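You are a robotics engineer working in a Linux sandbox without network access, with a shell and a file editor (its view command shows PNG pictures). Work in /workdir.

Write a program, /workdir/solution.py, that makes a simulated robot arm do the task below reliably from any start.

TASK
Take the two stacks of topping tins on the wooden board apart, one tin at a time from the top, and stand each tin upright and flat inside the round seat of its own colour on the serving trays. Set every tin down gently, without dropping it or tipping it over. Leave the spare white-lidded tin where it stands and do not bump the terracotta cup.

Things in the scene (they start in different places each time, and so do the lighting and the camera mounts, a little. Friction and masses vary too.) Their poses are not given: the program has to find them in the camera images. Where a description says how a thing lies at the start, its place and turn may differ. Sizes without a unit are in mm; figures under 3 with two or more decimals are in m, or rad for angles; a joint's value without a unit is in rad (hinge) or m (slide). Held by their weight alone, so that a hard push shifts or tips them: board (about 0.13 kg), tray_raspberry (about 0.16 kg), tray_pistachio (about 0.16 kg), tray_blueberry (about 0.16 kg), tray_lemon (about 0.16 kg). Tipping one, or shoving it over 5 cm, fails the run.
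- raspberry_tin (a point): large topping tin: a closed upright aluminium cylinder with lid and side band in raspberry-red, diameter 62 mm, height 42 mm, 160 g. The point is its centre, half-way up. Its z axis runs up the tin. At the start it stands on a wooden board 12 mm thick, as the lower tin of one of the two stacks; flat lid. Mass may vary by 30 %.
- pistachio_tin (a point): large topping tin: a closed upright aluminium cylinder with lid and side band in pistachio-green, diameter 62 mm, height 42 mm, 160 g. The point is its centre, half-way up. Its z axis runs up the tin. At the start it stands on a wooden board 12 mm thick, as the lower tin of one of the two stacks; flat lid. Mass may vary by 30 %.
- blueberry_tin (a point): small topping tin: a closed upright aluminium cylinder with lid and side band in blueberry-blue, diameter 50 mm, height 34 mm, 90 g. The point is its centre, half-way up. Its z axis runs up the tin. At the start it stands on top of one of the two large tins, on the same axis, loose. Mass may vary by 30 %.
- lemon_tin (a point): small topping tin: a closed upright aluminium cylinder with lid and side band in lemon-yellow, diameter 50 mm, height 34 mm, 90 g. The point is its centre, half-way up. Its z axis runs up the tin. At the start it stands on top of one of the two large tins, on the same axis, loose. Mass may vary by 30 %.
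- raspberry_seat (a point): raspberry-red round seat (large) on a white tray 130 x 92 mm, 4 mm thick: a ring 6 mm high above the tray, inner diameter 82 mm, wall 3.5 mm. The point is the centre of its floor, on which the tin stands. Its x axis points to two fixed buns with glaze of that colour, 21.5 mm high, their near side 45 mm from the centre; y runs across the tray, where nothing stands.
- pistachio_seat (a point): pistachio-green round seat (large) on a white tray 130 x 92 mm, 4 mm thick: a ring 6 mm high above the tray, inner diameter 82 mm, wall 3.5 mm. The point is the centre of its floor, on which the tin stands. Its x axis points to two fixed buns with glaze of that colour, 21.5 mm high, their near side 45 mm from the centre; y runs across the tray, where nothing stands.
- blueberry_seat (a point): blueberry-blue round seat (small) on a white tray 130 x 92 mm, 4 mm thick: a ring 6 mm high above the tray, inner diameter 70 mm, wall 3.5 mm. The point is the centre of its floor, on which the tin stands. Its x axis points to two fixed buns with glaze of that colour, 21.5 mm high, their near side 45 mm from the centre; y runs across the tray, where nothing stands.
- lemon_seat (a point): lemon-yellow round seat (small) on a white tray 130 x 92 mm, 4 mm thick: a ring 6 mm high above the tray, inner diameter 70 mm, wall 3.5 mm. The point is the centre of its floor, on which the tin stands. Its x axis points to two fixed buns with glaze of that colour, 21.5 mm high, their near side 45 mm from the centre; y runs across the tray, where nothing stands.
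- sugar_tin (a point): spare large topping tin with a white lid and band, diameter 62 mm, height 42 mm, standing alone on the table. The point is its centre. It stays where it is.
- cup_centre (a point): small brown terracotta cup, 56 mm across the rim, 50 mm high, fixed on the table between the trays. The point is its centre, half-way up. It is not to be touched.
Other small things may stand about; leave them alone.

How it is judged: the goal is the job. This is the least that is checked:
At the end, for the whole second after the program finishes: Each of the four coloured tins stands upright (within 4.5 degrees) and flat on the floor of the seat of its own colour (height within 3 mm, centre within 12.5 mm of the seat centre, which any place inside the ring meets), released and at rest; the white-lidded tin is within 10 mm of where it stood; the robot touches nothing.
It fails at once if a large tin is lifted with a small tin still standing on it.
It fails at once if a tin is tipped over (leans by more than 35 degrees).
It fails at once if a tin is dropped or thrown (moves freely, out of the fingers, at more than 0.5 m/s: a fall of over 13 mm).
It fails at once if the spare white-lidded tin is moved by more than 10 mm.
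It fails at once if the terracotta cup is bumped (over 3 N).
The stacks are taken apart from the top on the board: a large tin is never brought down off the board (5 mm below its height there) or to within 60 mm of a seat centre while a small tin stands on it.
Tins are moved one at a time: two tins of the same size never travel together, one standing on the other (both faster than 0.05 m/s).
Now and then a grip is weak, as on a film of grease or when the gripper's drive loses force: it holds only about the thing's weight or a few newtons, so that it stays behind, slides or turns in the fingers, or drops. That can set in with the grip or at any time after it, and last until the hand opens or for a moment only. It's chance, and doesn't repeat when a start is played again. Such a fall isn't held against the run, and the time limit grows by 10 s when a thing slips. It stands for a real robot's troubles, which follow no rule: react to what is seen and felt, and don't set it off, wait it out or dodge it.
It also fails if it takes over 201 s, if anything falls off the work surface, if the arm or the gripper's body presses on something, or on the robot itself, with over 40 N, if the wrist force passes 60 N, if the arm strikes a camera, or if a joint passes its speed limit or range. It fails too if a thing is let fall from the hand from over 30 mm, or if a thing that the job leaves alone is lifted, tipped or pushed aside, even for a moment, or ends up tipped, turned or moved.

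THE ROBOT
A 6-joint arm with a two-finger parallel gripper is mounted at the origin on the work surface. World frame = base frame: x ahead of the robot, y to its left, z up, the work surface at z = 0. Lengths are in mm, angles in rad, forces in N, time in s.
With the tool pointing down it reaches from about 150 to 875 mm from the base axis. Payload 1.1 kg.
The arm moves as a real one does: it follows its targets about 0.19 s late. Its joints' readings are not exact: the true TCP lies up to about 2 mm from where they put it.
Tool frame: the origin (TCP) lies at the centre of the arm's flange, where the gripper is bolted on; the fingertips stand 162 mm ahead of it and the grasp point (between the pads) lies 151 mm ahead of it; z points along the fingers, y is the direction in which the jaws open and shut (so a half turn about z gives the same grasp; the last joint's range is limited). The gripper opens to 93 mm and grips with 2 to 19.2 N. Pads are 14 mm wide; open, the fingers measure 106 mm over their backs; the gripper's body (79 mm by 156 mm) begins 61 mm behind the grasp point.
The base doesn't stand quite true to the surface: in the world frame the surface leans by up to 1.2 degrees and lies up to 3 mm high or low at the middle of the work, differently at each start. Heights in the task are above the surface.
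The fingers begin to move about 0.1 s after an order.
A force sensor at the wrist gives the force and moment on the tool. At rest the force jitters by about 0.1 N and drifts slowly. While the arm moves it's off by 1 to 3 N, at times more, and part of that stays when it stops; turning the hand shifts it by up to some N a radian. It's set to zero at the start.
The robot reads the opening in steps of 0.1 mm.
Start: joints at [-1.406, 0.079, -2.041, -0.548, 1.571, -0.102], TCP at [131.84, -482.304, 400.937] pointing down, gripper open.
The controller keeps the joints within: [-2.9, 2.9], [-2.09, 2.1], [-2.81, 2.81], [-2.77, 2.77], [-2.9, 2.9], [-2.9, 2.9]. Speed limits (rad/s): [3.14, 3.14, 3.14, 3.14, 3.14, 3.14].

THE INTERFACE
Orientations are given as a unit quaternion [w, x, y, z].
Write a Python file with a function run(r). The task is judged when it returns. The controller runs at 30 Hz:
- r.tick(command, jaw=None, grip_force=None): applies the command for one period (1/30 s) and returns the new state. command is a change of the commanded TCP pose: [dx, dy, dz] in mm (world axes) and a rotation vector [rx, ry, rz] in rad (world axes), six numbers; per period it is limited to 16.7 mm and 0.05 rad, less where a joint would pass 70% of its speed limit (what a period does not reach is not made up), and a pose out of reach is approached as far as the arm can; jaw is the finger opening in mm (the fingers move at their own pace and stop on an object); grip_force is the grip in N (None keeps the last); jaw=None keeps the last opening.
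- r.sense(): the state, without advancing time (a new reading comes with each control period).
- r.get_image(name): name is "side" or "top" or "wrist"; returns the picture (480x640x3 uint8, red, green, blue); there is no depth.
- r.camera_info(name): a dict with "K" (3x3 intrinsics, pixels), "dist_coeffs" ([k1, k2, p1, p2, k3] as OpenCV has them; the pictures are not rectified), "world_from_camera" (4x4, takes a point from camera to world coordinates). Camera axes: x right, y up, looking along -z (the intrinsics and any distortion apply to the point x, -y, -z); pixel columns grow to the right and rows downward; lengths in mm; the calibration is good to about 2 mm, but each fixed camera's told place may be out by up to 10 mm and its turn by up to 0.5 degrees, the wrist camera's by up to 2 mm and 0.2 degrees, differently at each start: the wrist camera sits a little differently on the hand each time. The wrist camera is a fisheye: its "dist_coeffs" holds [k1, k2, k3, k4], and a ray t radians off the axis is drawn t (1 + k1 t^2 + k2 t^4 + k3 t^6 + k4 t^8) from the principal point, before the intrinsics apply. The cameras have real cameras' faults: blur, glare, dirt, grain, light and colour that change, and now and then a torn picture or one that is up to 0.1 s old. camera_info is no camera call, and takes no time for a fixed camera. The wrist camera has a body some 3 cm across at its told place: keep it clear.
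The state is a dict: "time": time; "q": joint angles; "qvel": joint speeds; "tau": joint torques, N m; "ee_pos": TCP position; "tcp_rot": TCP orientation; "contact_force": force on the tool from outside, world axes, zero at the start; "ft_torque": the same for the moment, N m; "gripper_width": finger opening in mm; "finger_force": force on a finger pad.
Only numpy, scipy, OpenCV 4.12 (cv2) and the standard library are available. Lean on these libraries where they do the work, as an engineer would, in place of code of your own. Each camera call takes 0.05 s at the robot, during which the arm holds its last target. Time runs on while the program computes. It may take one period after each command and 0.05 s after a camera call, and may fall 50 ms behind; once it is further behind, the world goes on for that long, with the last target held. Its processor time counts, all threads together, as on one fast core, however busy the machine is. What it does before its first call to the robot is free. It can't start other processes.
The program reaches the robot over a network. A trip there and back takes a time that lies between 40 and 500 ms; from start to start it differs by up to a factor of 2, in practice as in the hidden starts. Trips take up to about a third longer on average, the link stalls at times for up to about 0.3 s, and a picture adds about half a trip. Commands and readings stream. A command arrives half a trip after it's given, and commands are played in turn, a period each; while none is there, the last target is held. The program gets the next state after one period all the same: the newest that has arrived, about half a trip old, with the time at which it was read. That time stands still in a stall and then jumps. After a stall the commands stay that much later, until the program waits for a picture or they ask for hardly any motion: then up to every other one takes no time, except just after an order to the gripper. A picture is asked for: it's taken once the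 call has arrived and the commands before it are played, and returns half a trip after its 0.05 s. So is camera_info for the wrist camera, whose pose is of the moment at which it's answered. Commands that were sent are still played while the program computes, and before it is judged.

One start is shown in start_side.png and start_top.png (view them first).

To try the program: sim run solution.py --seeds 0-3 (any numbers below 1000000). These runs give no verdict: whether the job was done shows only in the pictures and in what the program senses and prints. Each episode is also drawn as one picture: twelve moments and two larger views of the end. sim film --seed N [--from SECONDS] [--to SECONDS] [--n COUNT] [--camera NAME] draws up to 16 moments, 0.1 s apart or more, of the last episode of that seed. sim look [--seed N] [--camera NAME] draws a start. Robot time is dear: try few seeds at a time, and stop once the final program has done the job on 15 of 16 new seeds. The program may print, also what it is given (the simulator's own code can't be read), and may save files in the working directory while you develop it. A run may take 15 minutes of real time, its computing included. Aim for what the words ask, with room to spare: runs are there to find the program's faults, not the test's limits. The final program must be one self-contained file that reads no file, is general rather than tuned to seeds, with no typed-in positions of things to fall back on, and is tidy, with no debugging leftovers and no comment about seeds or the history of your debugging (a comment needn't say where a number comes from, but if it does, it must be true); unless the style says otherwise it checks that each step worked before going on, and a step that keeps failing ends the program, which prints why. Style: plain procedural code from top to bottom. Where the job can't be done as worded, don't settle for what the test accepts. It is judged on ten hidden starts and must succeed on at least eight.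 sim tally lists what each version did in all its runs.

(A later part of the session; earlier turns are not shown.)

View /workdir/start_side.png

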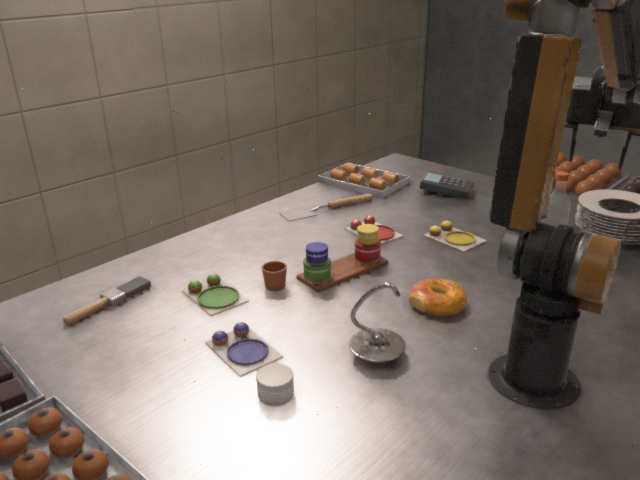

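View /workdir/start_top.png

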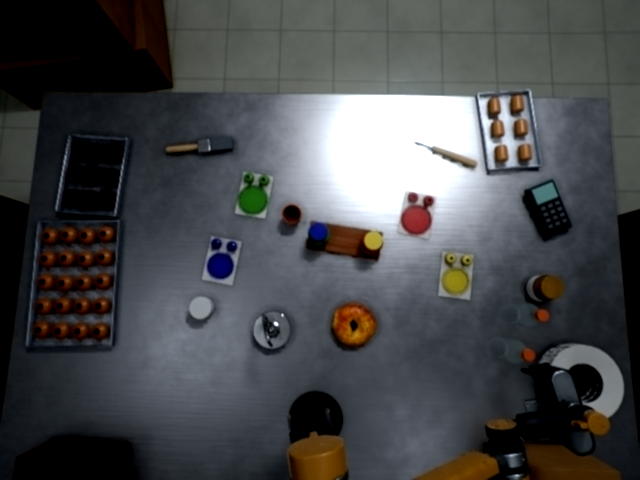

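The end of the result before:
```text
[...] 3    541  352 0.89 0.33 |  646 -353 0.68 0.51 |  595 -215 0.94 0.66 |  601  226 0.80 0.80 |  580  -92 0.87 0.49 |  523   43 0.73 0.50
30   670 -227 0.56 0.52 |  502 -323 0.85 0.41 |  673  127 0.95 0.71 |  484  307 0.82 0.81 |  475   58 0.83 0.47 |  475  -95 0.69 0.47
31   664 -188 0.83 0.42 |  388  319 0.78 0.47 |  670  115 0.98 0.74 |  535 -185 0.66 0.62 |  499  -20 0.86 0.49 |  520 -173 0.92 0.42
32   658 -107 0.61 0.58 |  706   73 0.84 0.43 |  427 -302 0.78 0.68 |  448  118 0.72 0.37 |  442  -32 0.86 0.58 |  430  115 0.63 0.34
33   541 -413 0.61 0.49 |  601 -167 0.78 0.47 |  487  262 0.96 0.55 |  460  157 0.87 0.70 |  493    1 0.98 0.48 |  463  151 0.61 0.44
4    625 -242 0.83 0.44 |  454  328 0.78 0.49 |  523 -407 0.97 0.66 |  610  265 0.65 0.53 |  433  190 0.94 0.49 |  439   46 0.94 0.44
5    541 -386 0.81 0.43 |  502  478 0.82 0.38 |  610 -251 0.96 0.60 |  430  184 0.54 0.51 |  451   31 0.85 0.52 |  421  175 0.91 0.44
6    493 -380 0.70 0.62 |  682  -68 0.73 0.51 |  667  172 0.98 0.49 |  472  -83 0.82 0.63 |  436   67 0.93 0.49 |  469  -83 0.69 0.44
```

```bash
cd /workdir; mkdir -p data; cat > dev/p1_body.py <<'E'
import pickle,time
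def rot(s):
    q=s['tcp_rot']; return Rot.from_quat([q[1],q[2],q[3],q[0]])
def down(yaw): return Rot.from_euler('z',yaw)*Rot.from_euler('x',np.pi)
def settle(r):
    for i in range(24): s=r.tick([0]*6)
    return s
def move(r,p,R,v=300):
    s=r.sense(); d=np.array(p)-s['ee_pos']; w=(R*rot(s).inv()).as_rotvec()
    n=int(30*max(1.9*np.linalg.norm(d)/v,1.9*np.linalg.norm(w)/1.0,.5))
    u=np.linspace(0,1,n+1); f=np.diff(10*u**3-15*u**4+6*u**5)
    for k in f: r.tick(np.r_[d*k,w*k])
    s=settle(r); print('moved',round(s['time'],1),s['ee_pos']-p,s['q'],s['contact_force'])
def run(r):
    V={'top':view(r,'top'),'side':view(r,'side')}
    def snap(k):
        v=view(r,'wrist'); s=r.sense(); v['p']=s['ee_pos']; v['R']=rot(s).as_matrix(); V[k]=v
        print(k,v['R'].T@(v['T'][:3,3]-v['p']),Rot.from_matrix(v['R'].T@v['T'][:3,:3]).as_rotvec()*57.3)
    s=r.sense()
    move(r,s['ee_pos']+[0,0,100],rot(s))
    for i,y in enumerate([-250,0,250]):
        move(r,[520,y,520],down(0),450); snap('o%d'%i)
    C=[(t,find(V['top'],*t)[0]) for t in TG]; C.sort(key=lambda c:-c[1][1])
    for i,(t,c) in enumerate(C):
        move(r,[c[0]-67,c[1]-16,320 if t[1]>30 else 320],down(0),450); snap('c%d'%i); V['c%d'%i]['t']=t; V['c%d'%i]['c']=c
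    pickle.dump(V,open('data/d_%d.pkl'%int(V['top']['T'][0,3]*100),'wb'))
E
cat dev/base.py dev/p1_body.py > dev/p1.py; time sim run dev/p1.py --seeds 11,23,32 ; ls data
```

```text
seed 11: ran (28.13 s, 0.07 s of it while the program computed)
  peaks (forces smoothed over 0.04 s; joint_speed as a share of its limit): {'wrist_N': 1.15, 'joint_speed': 0.35}
  printed:
    moved 2.4 [ 0.05 -0.3   0.2 ] [-1.41 -0.03 -1.86 -0.26  1.57 -0.1 ] [ 0.35 -0.17  0.23]
    moved 5.6 [-0.18 -0.06  0.84] [-0.54  0.15 -1.61 -0.19  1.57 -0.54] [ 0.06 -0.15  0.16]
    o0 [ 67.5  -15.64  20.78] [119.21 119.26  15.81]
    moved 8.3 [ 0.07 -0.71 -0.05] [-0.1   0.01 -1.77 -0.21  1.57 -0.1 ] [ 0.43 -0.34  0.3 ]
    o1 [ 67.5  -15.63  20.78] [119.21 119.26  15.81]
    moved 11.1 [ 0.02 -0.72  0.2 ] [ 0.36  0.15 -1.61 -0.19  1.57  0.36] [ 0.25 -0.42  0.2 ]
    o2 [ 67.5  -15.63  20.78] [119.21 119.26  15.81]
    moved 13.8 [ 0.26 -0.04  0.64] [ 0.47  0.23 -2.14 -0.79  1.57  0.47] [0.11 0.12 0.15]
    c0 [ 67.5  -15.63  20.78] [119.21 119.26  15.81]
    moved 16.2 [-0.47  0.77  0.1 ] [ 0.15  0.37 -1.93 -0.73  1.57  0.14] [ 0.37  0.04 -0.05]
    c1 [ 67.5  -15.63  20.78] [119.21 119.26  15.81]
    moved 18.5 [ 0.55  0.33 -0.31] [ 0.02  0.11 -2.29 -0.83  1.57  0.02] [0.41 0.03 0.17]
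    c2 [ 67.5  -15.63  20.78] [119.21 119.26  15.81]
    moved 20.9 [-0.38  0.48  0.36] [-0.18  0.41 -1.87 -0.71  1.57 -0.18] [-0.08  0.03  0.18]
    c3 [ 67.5  -15.64  20.78] [119.21 119.26  15.81]
    moved 23.1 [-0.15  0.09  0.13] [-0.19  0.48 -1.76 -0.67  1.57 -0.19] [ 0.16 -0.06  0.22]
    c4 [ 67.5  -15.63  20.78] [119.21 119.26  15.81]
    moved 25.8 [ 0.36  0.59 -0.03] [-0.61  0.39 -1.9  -0.72  1.57 -0.61] [0.33 0.14 0.56]
    c5 [ 67.5  -15.63  20.78] [119.21 119.26  15.81]
seed 23: ran (26.63 s, 0.09 s of it while the program computed)
  peaks (forces smoothed over 0.04 s; joint_speed as a share of its limit): {'wrist_N': 1.13, 'joint_speed': 0.39}
  printed:
    moved 2.1 [ 0.05 -0.28  0.5 ] [-1.41 -0.03 -1.86 -0.26  1.57 -0.1 ] [-0.09  0.17 -0.34]
    moved 5.4 [-0.11 -0.03  0.51] [-0.54  0.15 -1.61 -0.19  1.57 -0.54] [-0.9   0.75  0.  ]
    o0 [ 67.5  -15.63  20.78] [119.21 119.26  15.81]
    moved 7.9 [ 0.04 -0.47 -0.03] [-0.1   0.01 -1.77 -0.21  1.57 -0.1 ] [-0.89  0.61  0.19]
    o1 [ 67.5  -15.63  20.78] [119.21 119.26  15.81]
    moved 10.4 [ 0.04 -0.49  0.14] [ 0.36  0.15 -1.61 -0.19  1.57  0.36] [-0.57  0.72 -0.13]
    o2 [ 67.5  -15.63  20.78] [119.21 119.26  15.81]
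    moved 12.8 [-0.02 -0.2   0.68] [ 0.47  0.52 -1.7  -0.65  1.57  0.47] [-0.59  0.67 -0.05]
    c0 [ 67.5  -15.63  20.78] [119.21 119.26  15.81]
    moved 15.0 [ 0.14  0.47 -0.23] [ 0.31  0.26 -2.09 -0.78  1.57  0.31] [-0.51  0.58 -0.21]
    c1 [ 67.5  -15.63  20.78] [119.21 119.26  15.81]
    moved 17.3 [ 0.05  0.4  -0.07] [-0.1   0.03 -2.37 -0.83  1.57 -0.1 ] [-0.71  0.99  0.11]
    c2 [ 67.5  -15.63  20.78] [119.21 119.26  15.81]
    moved 19.4 [ 0.2   0.43 -0.  ] [-0.5  -0.07 -2.47 -0.83  1.57 -0.5 ] [-0.6   0.73  0.11]
    c3 [ 67.5  -15.63  20.78] [119.21 119.26  15.81]
    moved 22.0 [-0.21  0.02  0.21] [-0.49  0.54 -1.66 -0.63  1.57 -0.49] [-0.76  0.75 -0.17]
    c4 [ 67.5  -15.63  20.78] [119.21 119.26  15.81]
    moved 24.6 [ 0.38  0.29 -0.05] [-0.9   0.37 -1.94 -0.74  1.57 -0.91] [-0.48  0.8  -0.19]
    c5 [ 67.5  -15.63  20.78] [119.21 119.26  15.81]
seed 32: ran (28.71 s, 0.07 s of it while the program computed)
  peaks (forces smoothed over 0.04 s; joint_speed as a share of its limit): {'wrist_N': 0.91, 'joint_speed': 0.39}
  printed:
    moved 2.2 [ 0.06 -0.36  0.05] [-1.41 -0.03 -1.86 -0.26  1.57 -0.1 ] [-0.02 -0.37 -0.03]
    moved 5.5 [-0.15 -0.08  0.68] [-0.54  0.15 -1.61 -0.19  1.57 -0.54] [-0.02 -0.25 -0.14]
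    o0 [ 67.5  -15.63  20.78] [119.21 119.26  15.81]
    moved 8.2 [ 0.06 -0.56 -0.04] [-0.1   0.01 -1.77 -0.21  1.57 -0.1 ] [ 0.01 -0.11  0.03]
    o1 [ 67.5  -15.63  20.78] [119.21 119.26  15.81]
    moved 10.8 [ 0.03 -0.67  0.19] [ 0.36  0.15 -1.61 -0.19  1.57  0.36] [ 0.44 -0.14 -0.02]
    o2 [ 67.5  -15.63  20.78] [119.21 119.26  15.81]
    moved 13.6 [0.15 0.23 0.39] [ 0.25  0.02 -2.38 -0.83  1.57  0.25] [ 0.1   0.18 -0.  ]
    c0 [ 67.5  -15.63  20.78] [119.21 119.26  15.81]
    moved 15.6 [ 0.05  0.07 -0.41] [ 0.23  0.02 -2.39 -0.84  1.57  0.23] [ 0.02  0.25 -0.08]
    c1 [ 67.5  -15.63  20.78] [119.21 119.26  15.81]
    moved 18.3 [-0.31  0.15  0.29] [ 0.08  0.54 -1.67 -0.63  1.57  0.08] [ 0.19  0.14 -0.09]
    c2 [ 67.5  -15.63  20.78] [119.21 119.26  15.81]
    moved 21.1 [ 0.29  0.21 -0.16] [-0.15 -0.07 -2.47 -0.83  1.57 -0.15] [ 0.2   0.07 -0.02]
    c3 [ 67.5  -15.63  20.78] [119.21 119.26  15.81]
    moved 23.6 [-0.31  0.2   0.32] [-0.22  0.42 -1.86 -0.71  1.57 -0.22] [ 0.05  0.2  -0.09]
    c4 [ 67.5  -15.63  20.78] [119.21 119.26  15.81]
    moved 26.5 [ 0.33  0.37 -0.06] [-0.77  0.11 -2.29 -0.83  1.57 -0.77] [0.44 0.17 0.26]
    c5 [ 67.5  -15.63  20.78] [119.21 119.26  15.81]
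seed 11 drawn, picture: /workdir/pics/film_4_11.png
seed 23 drawn, picture: /workdir/pics/film_4_23.png
seed 32 drawn, picture: /workdir/pics/film_4_32.png
3 run
d_31425.pkl
d_31599.pkl
d_32008.pkl

real	2m4.136s
user	0m0.098s
sys	0m0.045s
```

```bash
cd /workdir; cat > dev/show.py <<'E'
import pickle,glob,cv2,numpy as np
for i,f in enumerate(sorted(glob.glob('data/d_*'))):
    V=pickle.load(open(f,'rb')); I=[V[k]['im'][...,::-1] for k in ['o0','o1','o2']+['c%d'%i for i in range(6)]]
    cv2.imwrite(f'm{i}.png',np.vstack([np.hstack(I[k:k+3]) for k in (0,3,6)]))
E
python3 dev/show.py
```

View /workdir/m0.png

View /workdir/m1.png

View /workdir/m2.png

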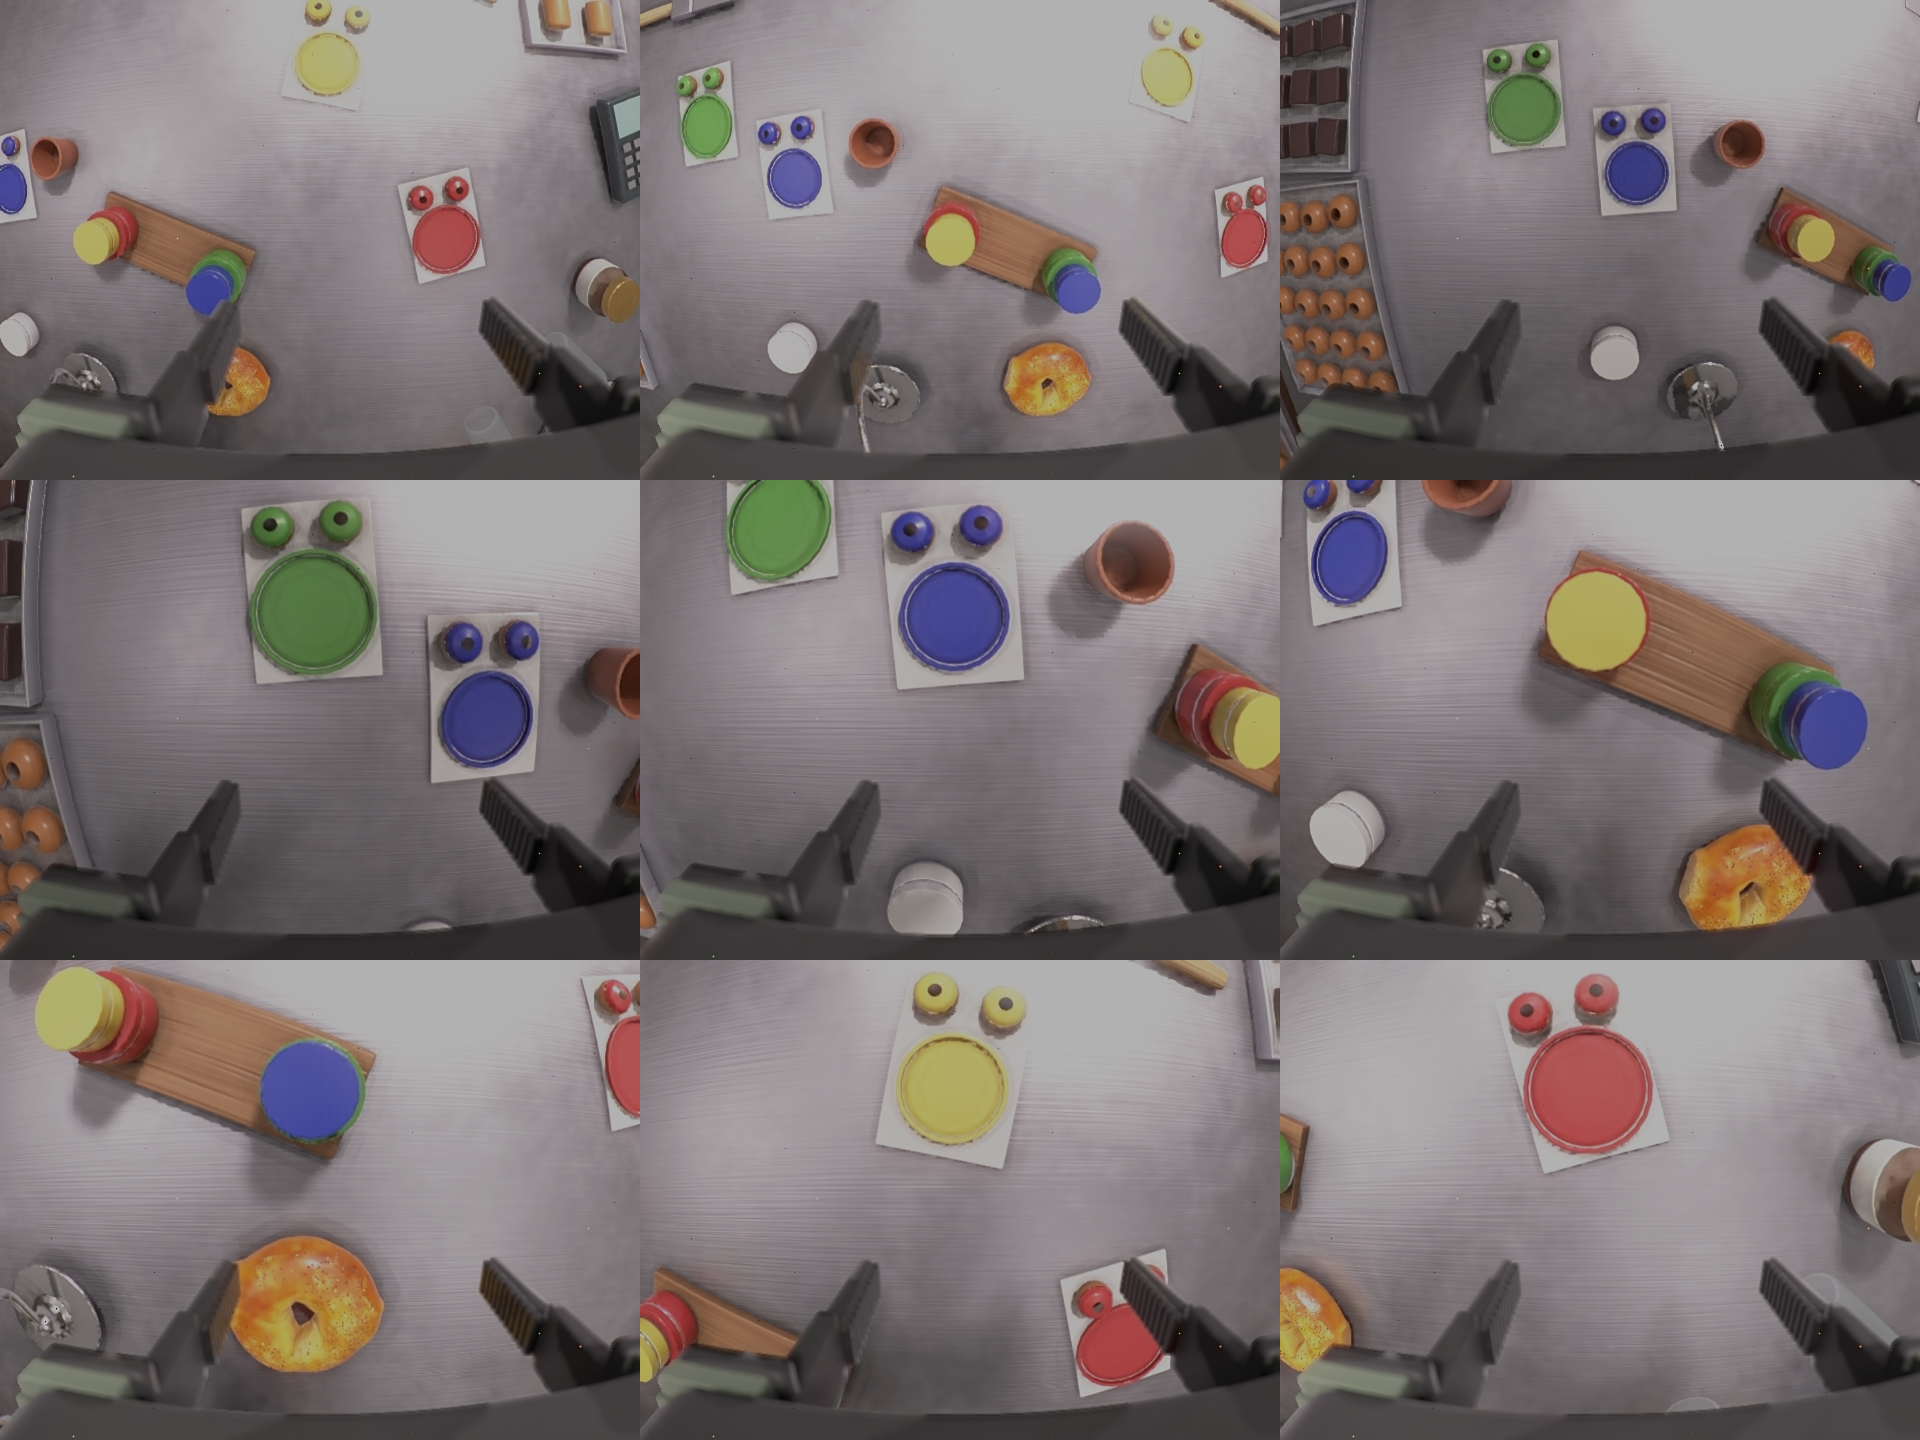

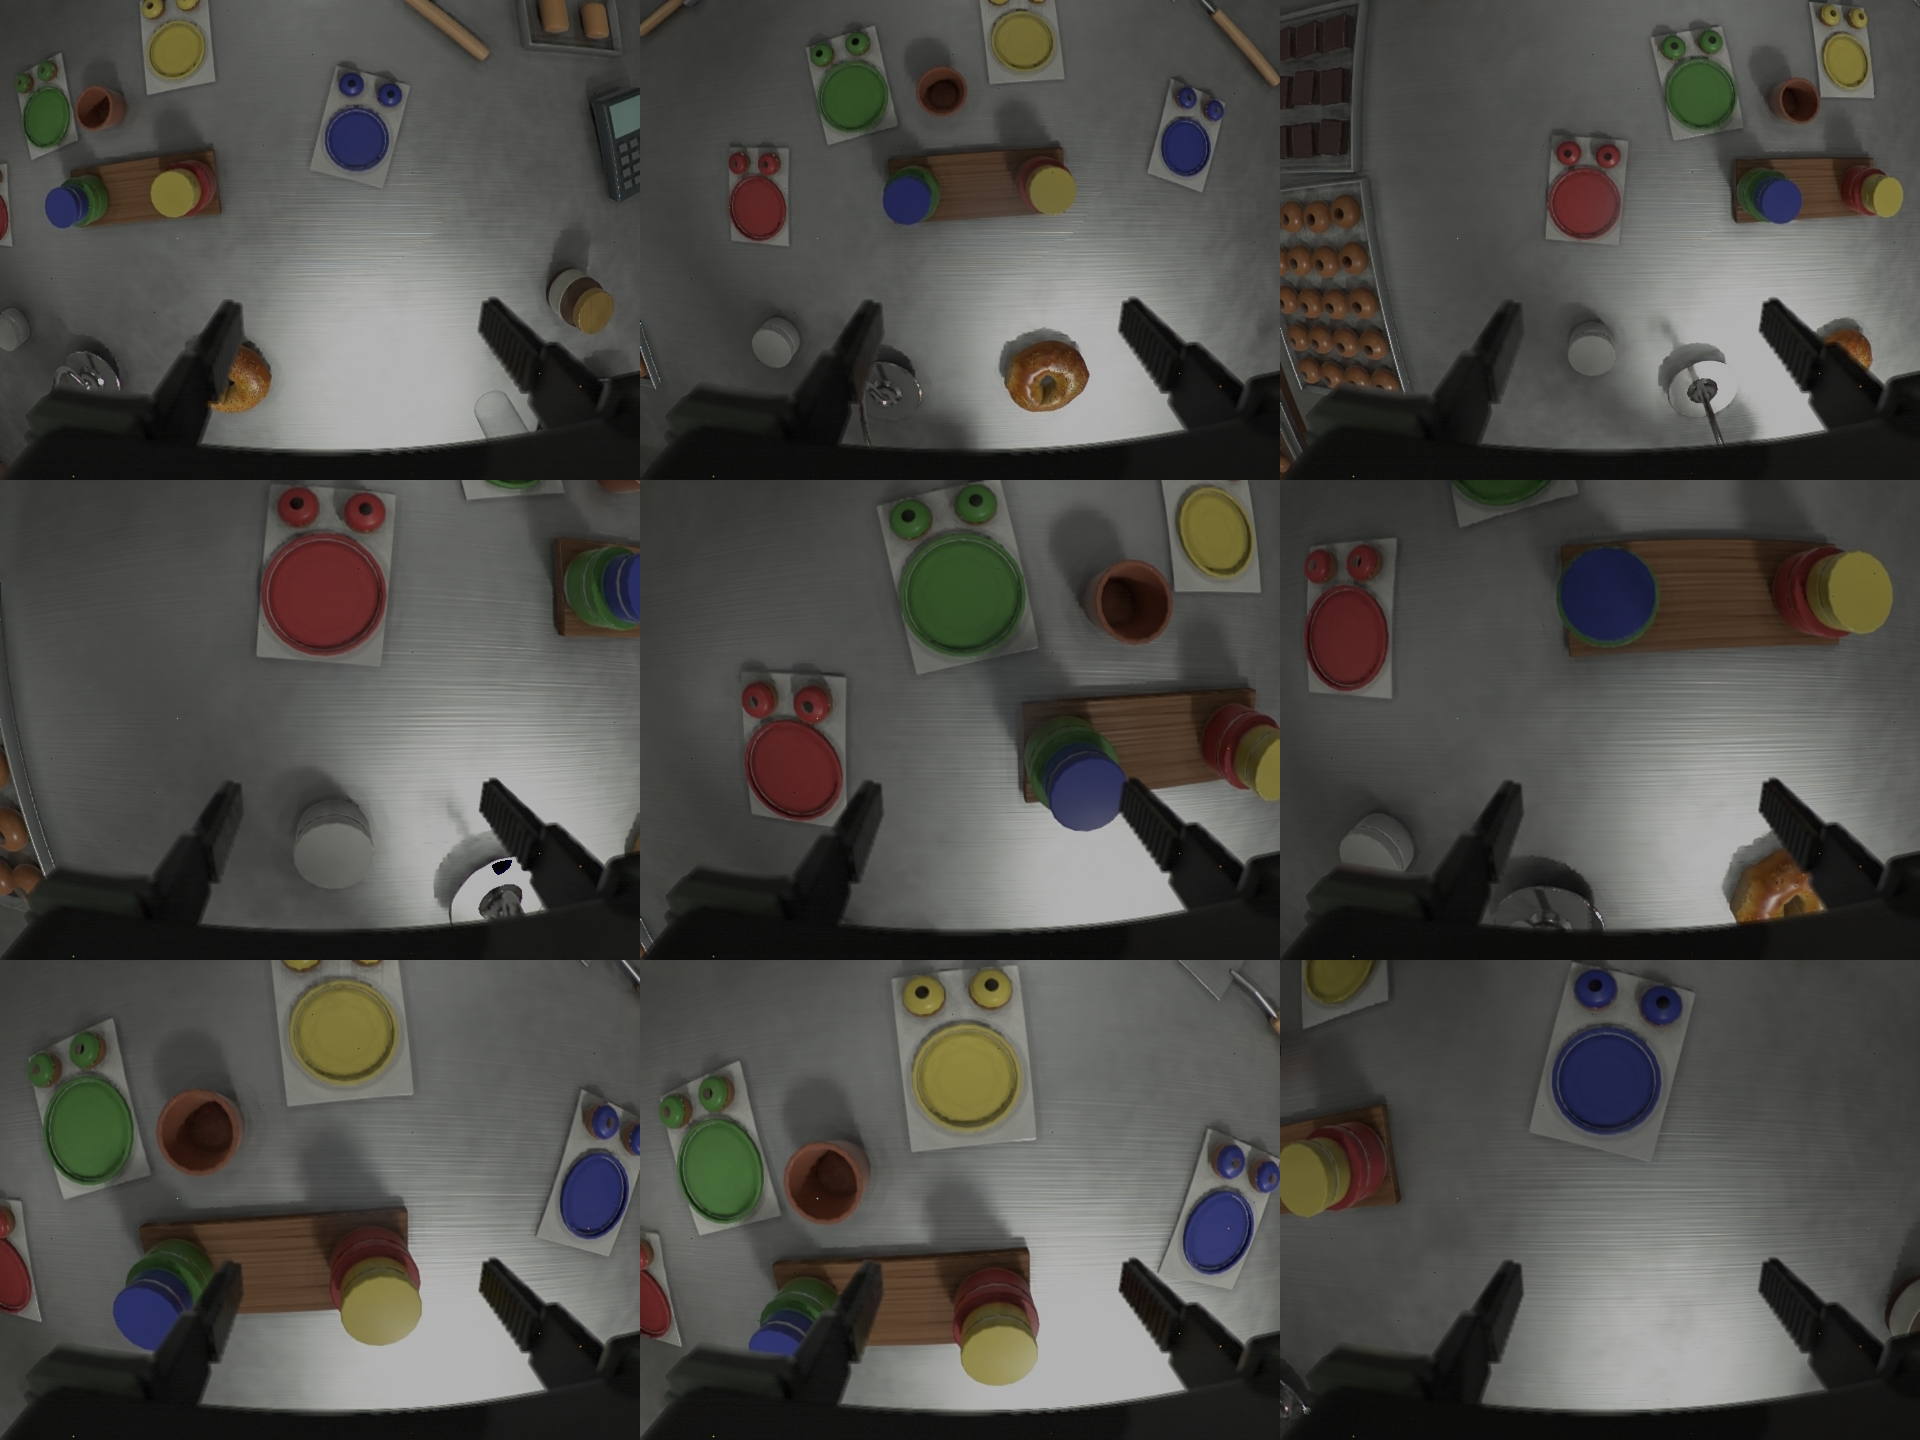

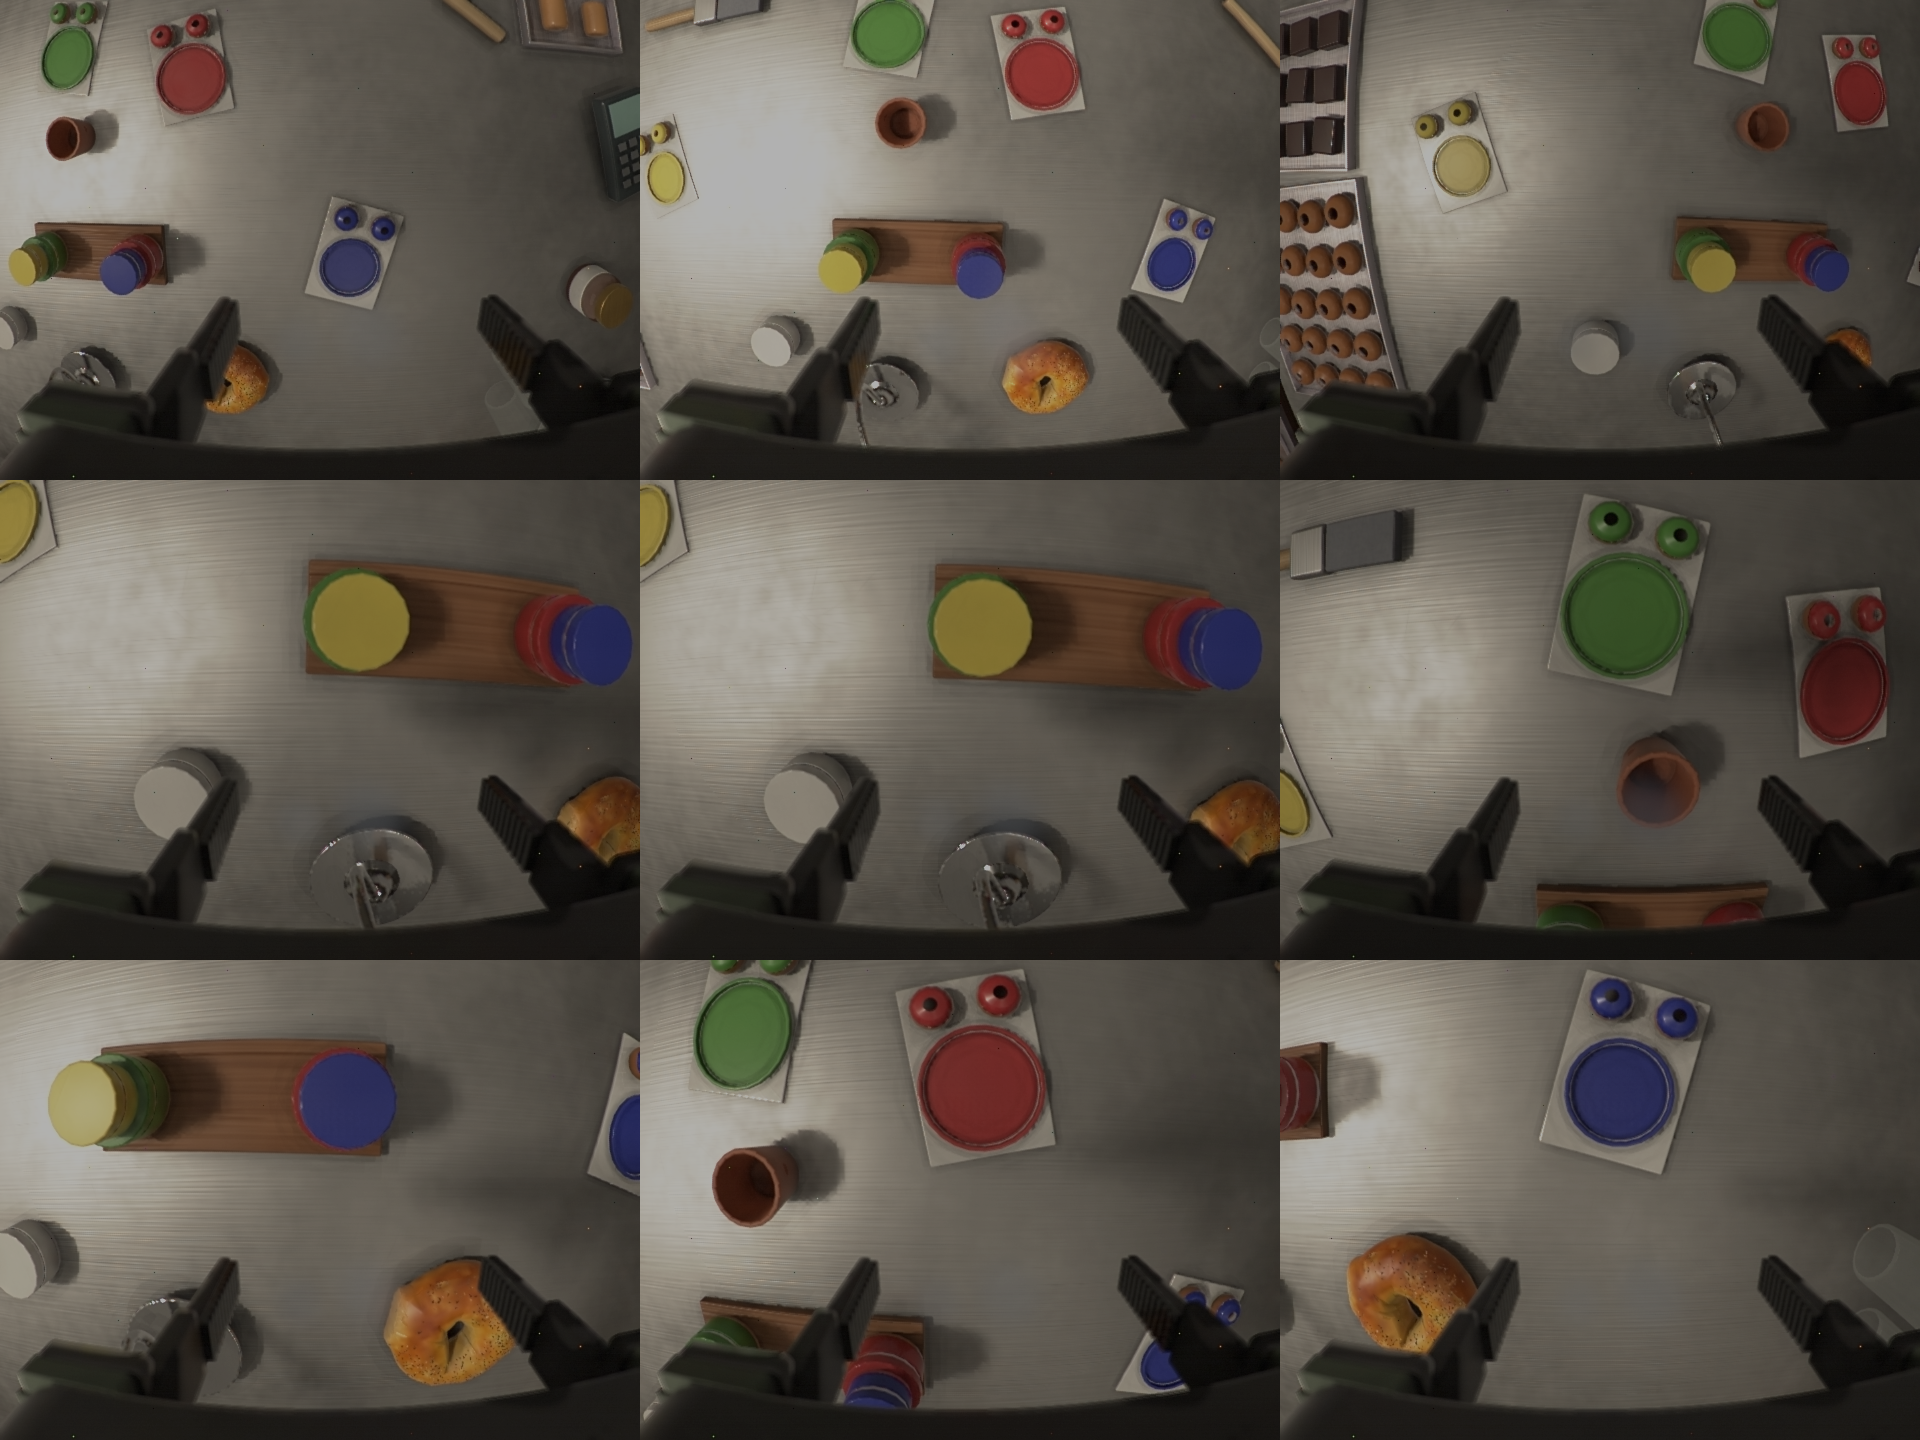

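```bash
cd /workdir; cat > dev/t2.py <<'E'
exec(open('dev/base.py').read())
import pickle,glob
for f in sorted(glob.glob('data/d_*')):
    V=pickle.load(open(f,'rb'))
    for k in ['o0','o1','o2']:
        im=V[k]['im']; f=cv2.GaussianBlur(im,(0,0),1).astype(np.float32)
        g=f[:300:6,::6].reshape(-1,3); g=g[g.min(1)>15]; w=np.median(g/g.mean(1,keepdims=True),0)
        hsv=cv2.cvtColor((f/w).astype(np.float32),cv2.COLOR_RGB2HSV)[:300]
        m=(hsv[...,1]>.25)&(hsv[...,2]>30); h=hsv[...,0][m]; s=hsv[...,1][m]
        H=np.histogram(h,90,(0,360))[0]
        print(w,' '.join('%d:%d'%(i*4,c) for i,c in enumerate(H) if c>120))
E
python3 dev/t2.py
python3 -c "
import cv2,numpy as np
a=cv2.imread('m0.png');b=cv2.imread('m1.png')
cv2.imwrite('z.png',cv2.resize(np.vstack([np.hstack([a[960:1160,20:220],a[1000:1200,850:1050]]),np.hstack([b[680:880,990:1190],b[1200:1400,890:1090]])]),None,fx=3,fy=3,interpolation=cv2.INTER_CUBIC))"
```

View /workdir/z.png

```text
[1.03 0.97 1.  ] 0:4574 4:619 8:281 12:948 16:927 20:395 24:4371 28:1421 32:431 36:808 40:409 44:302 48:233 52:279 56:439 60:1929 64:2212 68:165 96:135 100:219 104:145 232:1074 236:1095 240:122 356:231
[1.02 0.98 1.  ] 0:2299 4:390 8:209 12:1343 16:1075 20:685 24:5241 28:445 32:279 36:241 40:242 44:270 48:281 52:287 56:339 60:1952 64:1792 88:146 92:253 96:617 100:2310 104:123 232:863 236:2097 240:968 244:213 356:444
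[1.03 0.97 1.  ] 0:436 4:539 8:1767 12:2641 16:1424 20:1036 24:6818 28:769 32:168 36:155 40:213 44:166 48:143 52:198 56:981 76:128 88:151 92:233 96:708 100:4010 104:136 232:1116 236:2764 240:698 244:225 356:225
[1.   1.02 0.98] 0:404 4:273 8:235 12:1390 16:594 20:962 24:4514 28:2660 32:340 36:447 40:254 44:451 48:4449 84:135 88:177 92:199 96:278 100:1668 104:777 232:2431 236:2498 240:294 356:226
[1.   1.02 0.98] 0:778 4:403 8:351 12:1714 16:1217 20:4013 24:2119 28:1290 32:303 36:150 40:170 44:334 48:4570 92:122 96:238 100:3301 104:989 232:3029 236:969 240:276 356:2814
[1.   1.02 0.98] 0:1180 4:2087 8:1363 12:1451 16:547 20:5203 24:4268 28:211 32:130 36:132 40:187 44:675 48:3218 96:311 100:3005 104:1596 232:492 236:814 352:289 356:4218
[1.07 1.01 0.91] 0:853 4:255 8:256 12:1198 16:612 20:2699 24:1255 28:1140 32:727 36:532 44:217 48:248 52:727 92:135 96:211 100:366 104:2224 232:1530 236:2813 240:333 244:142 352:203 356:4331
[1.07 1.01 0.92] 0:945 4:225 8:160 12:1474 16:812 20:4353 24:1430 28:436 32:929 36:307 44:128 48:454 52:924 56:2160 100:320 104:3459 232:2347 236:1348 240:309 352:209 356:4412
[1.07 1.01 0.91] 0:928 4:218 8:165 12:897 16:2223 20:5621 24:2977 44:196 48:3190 52:1560 88:128 96:188 100:983 104:2764 232:864 236:285 352:182 356:2828
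```

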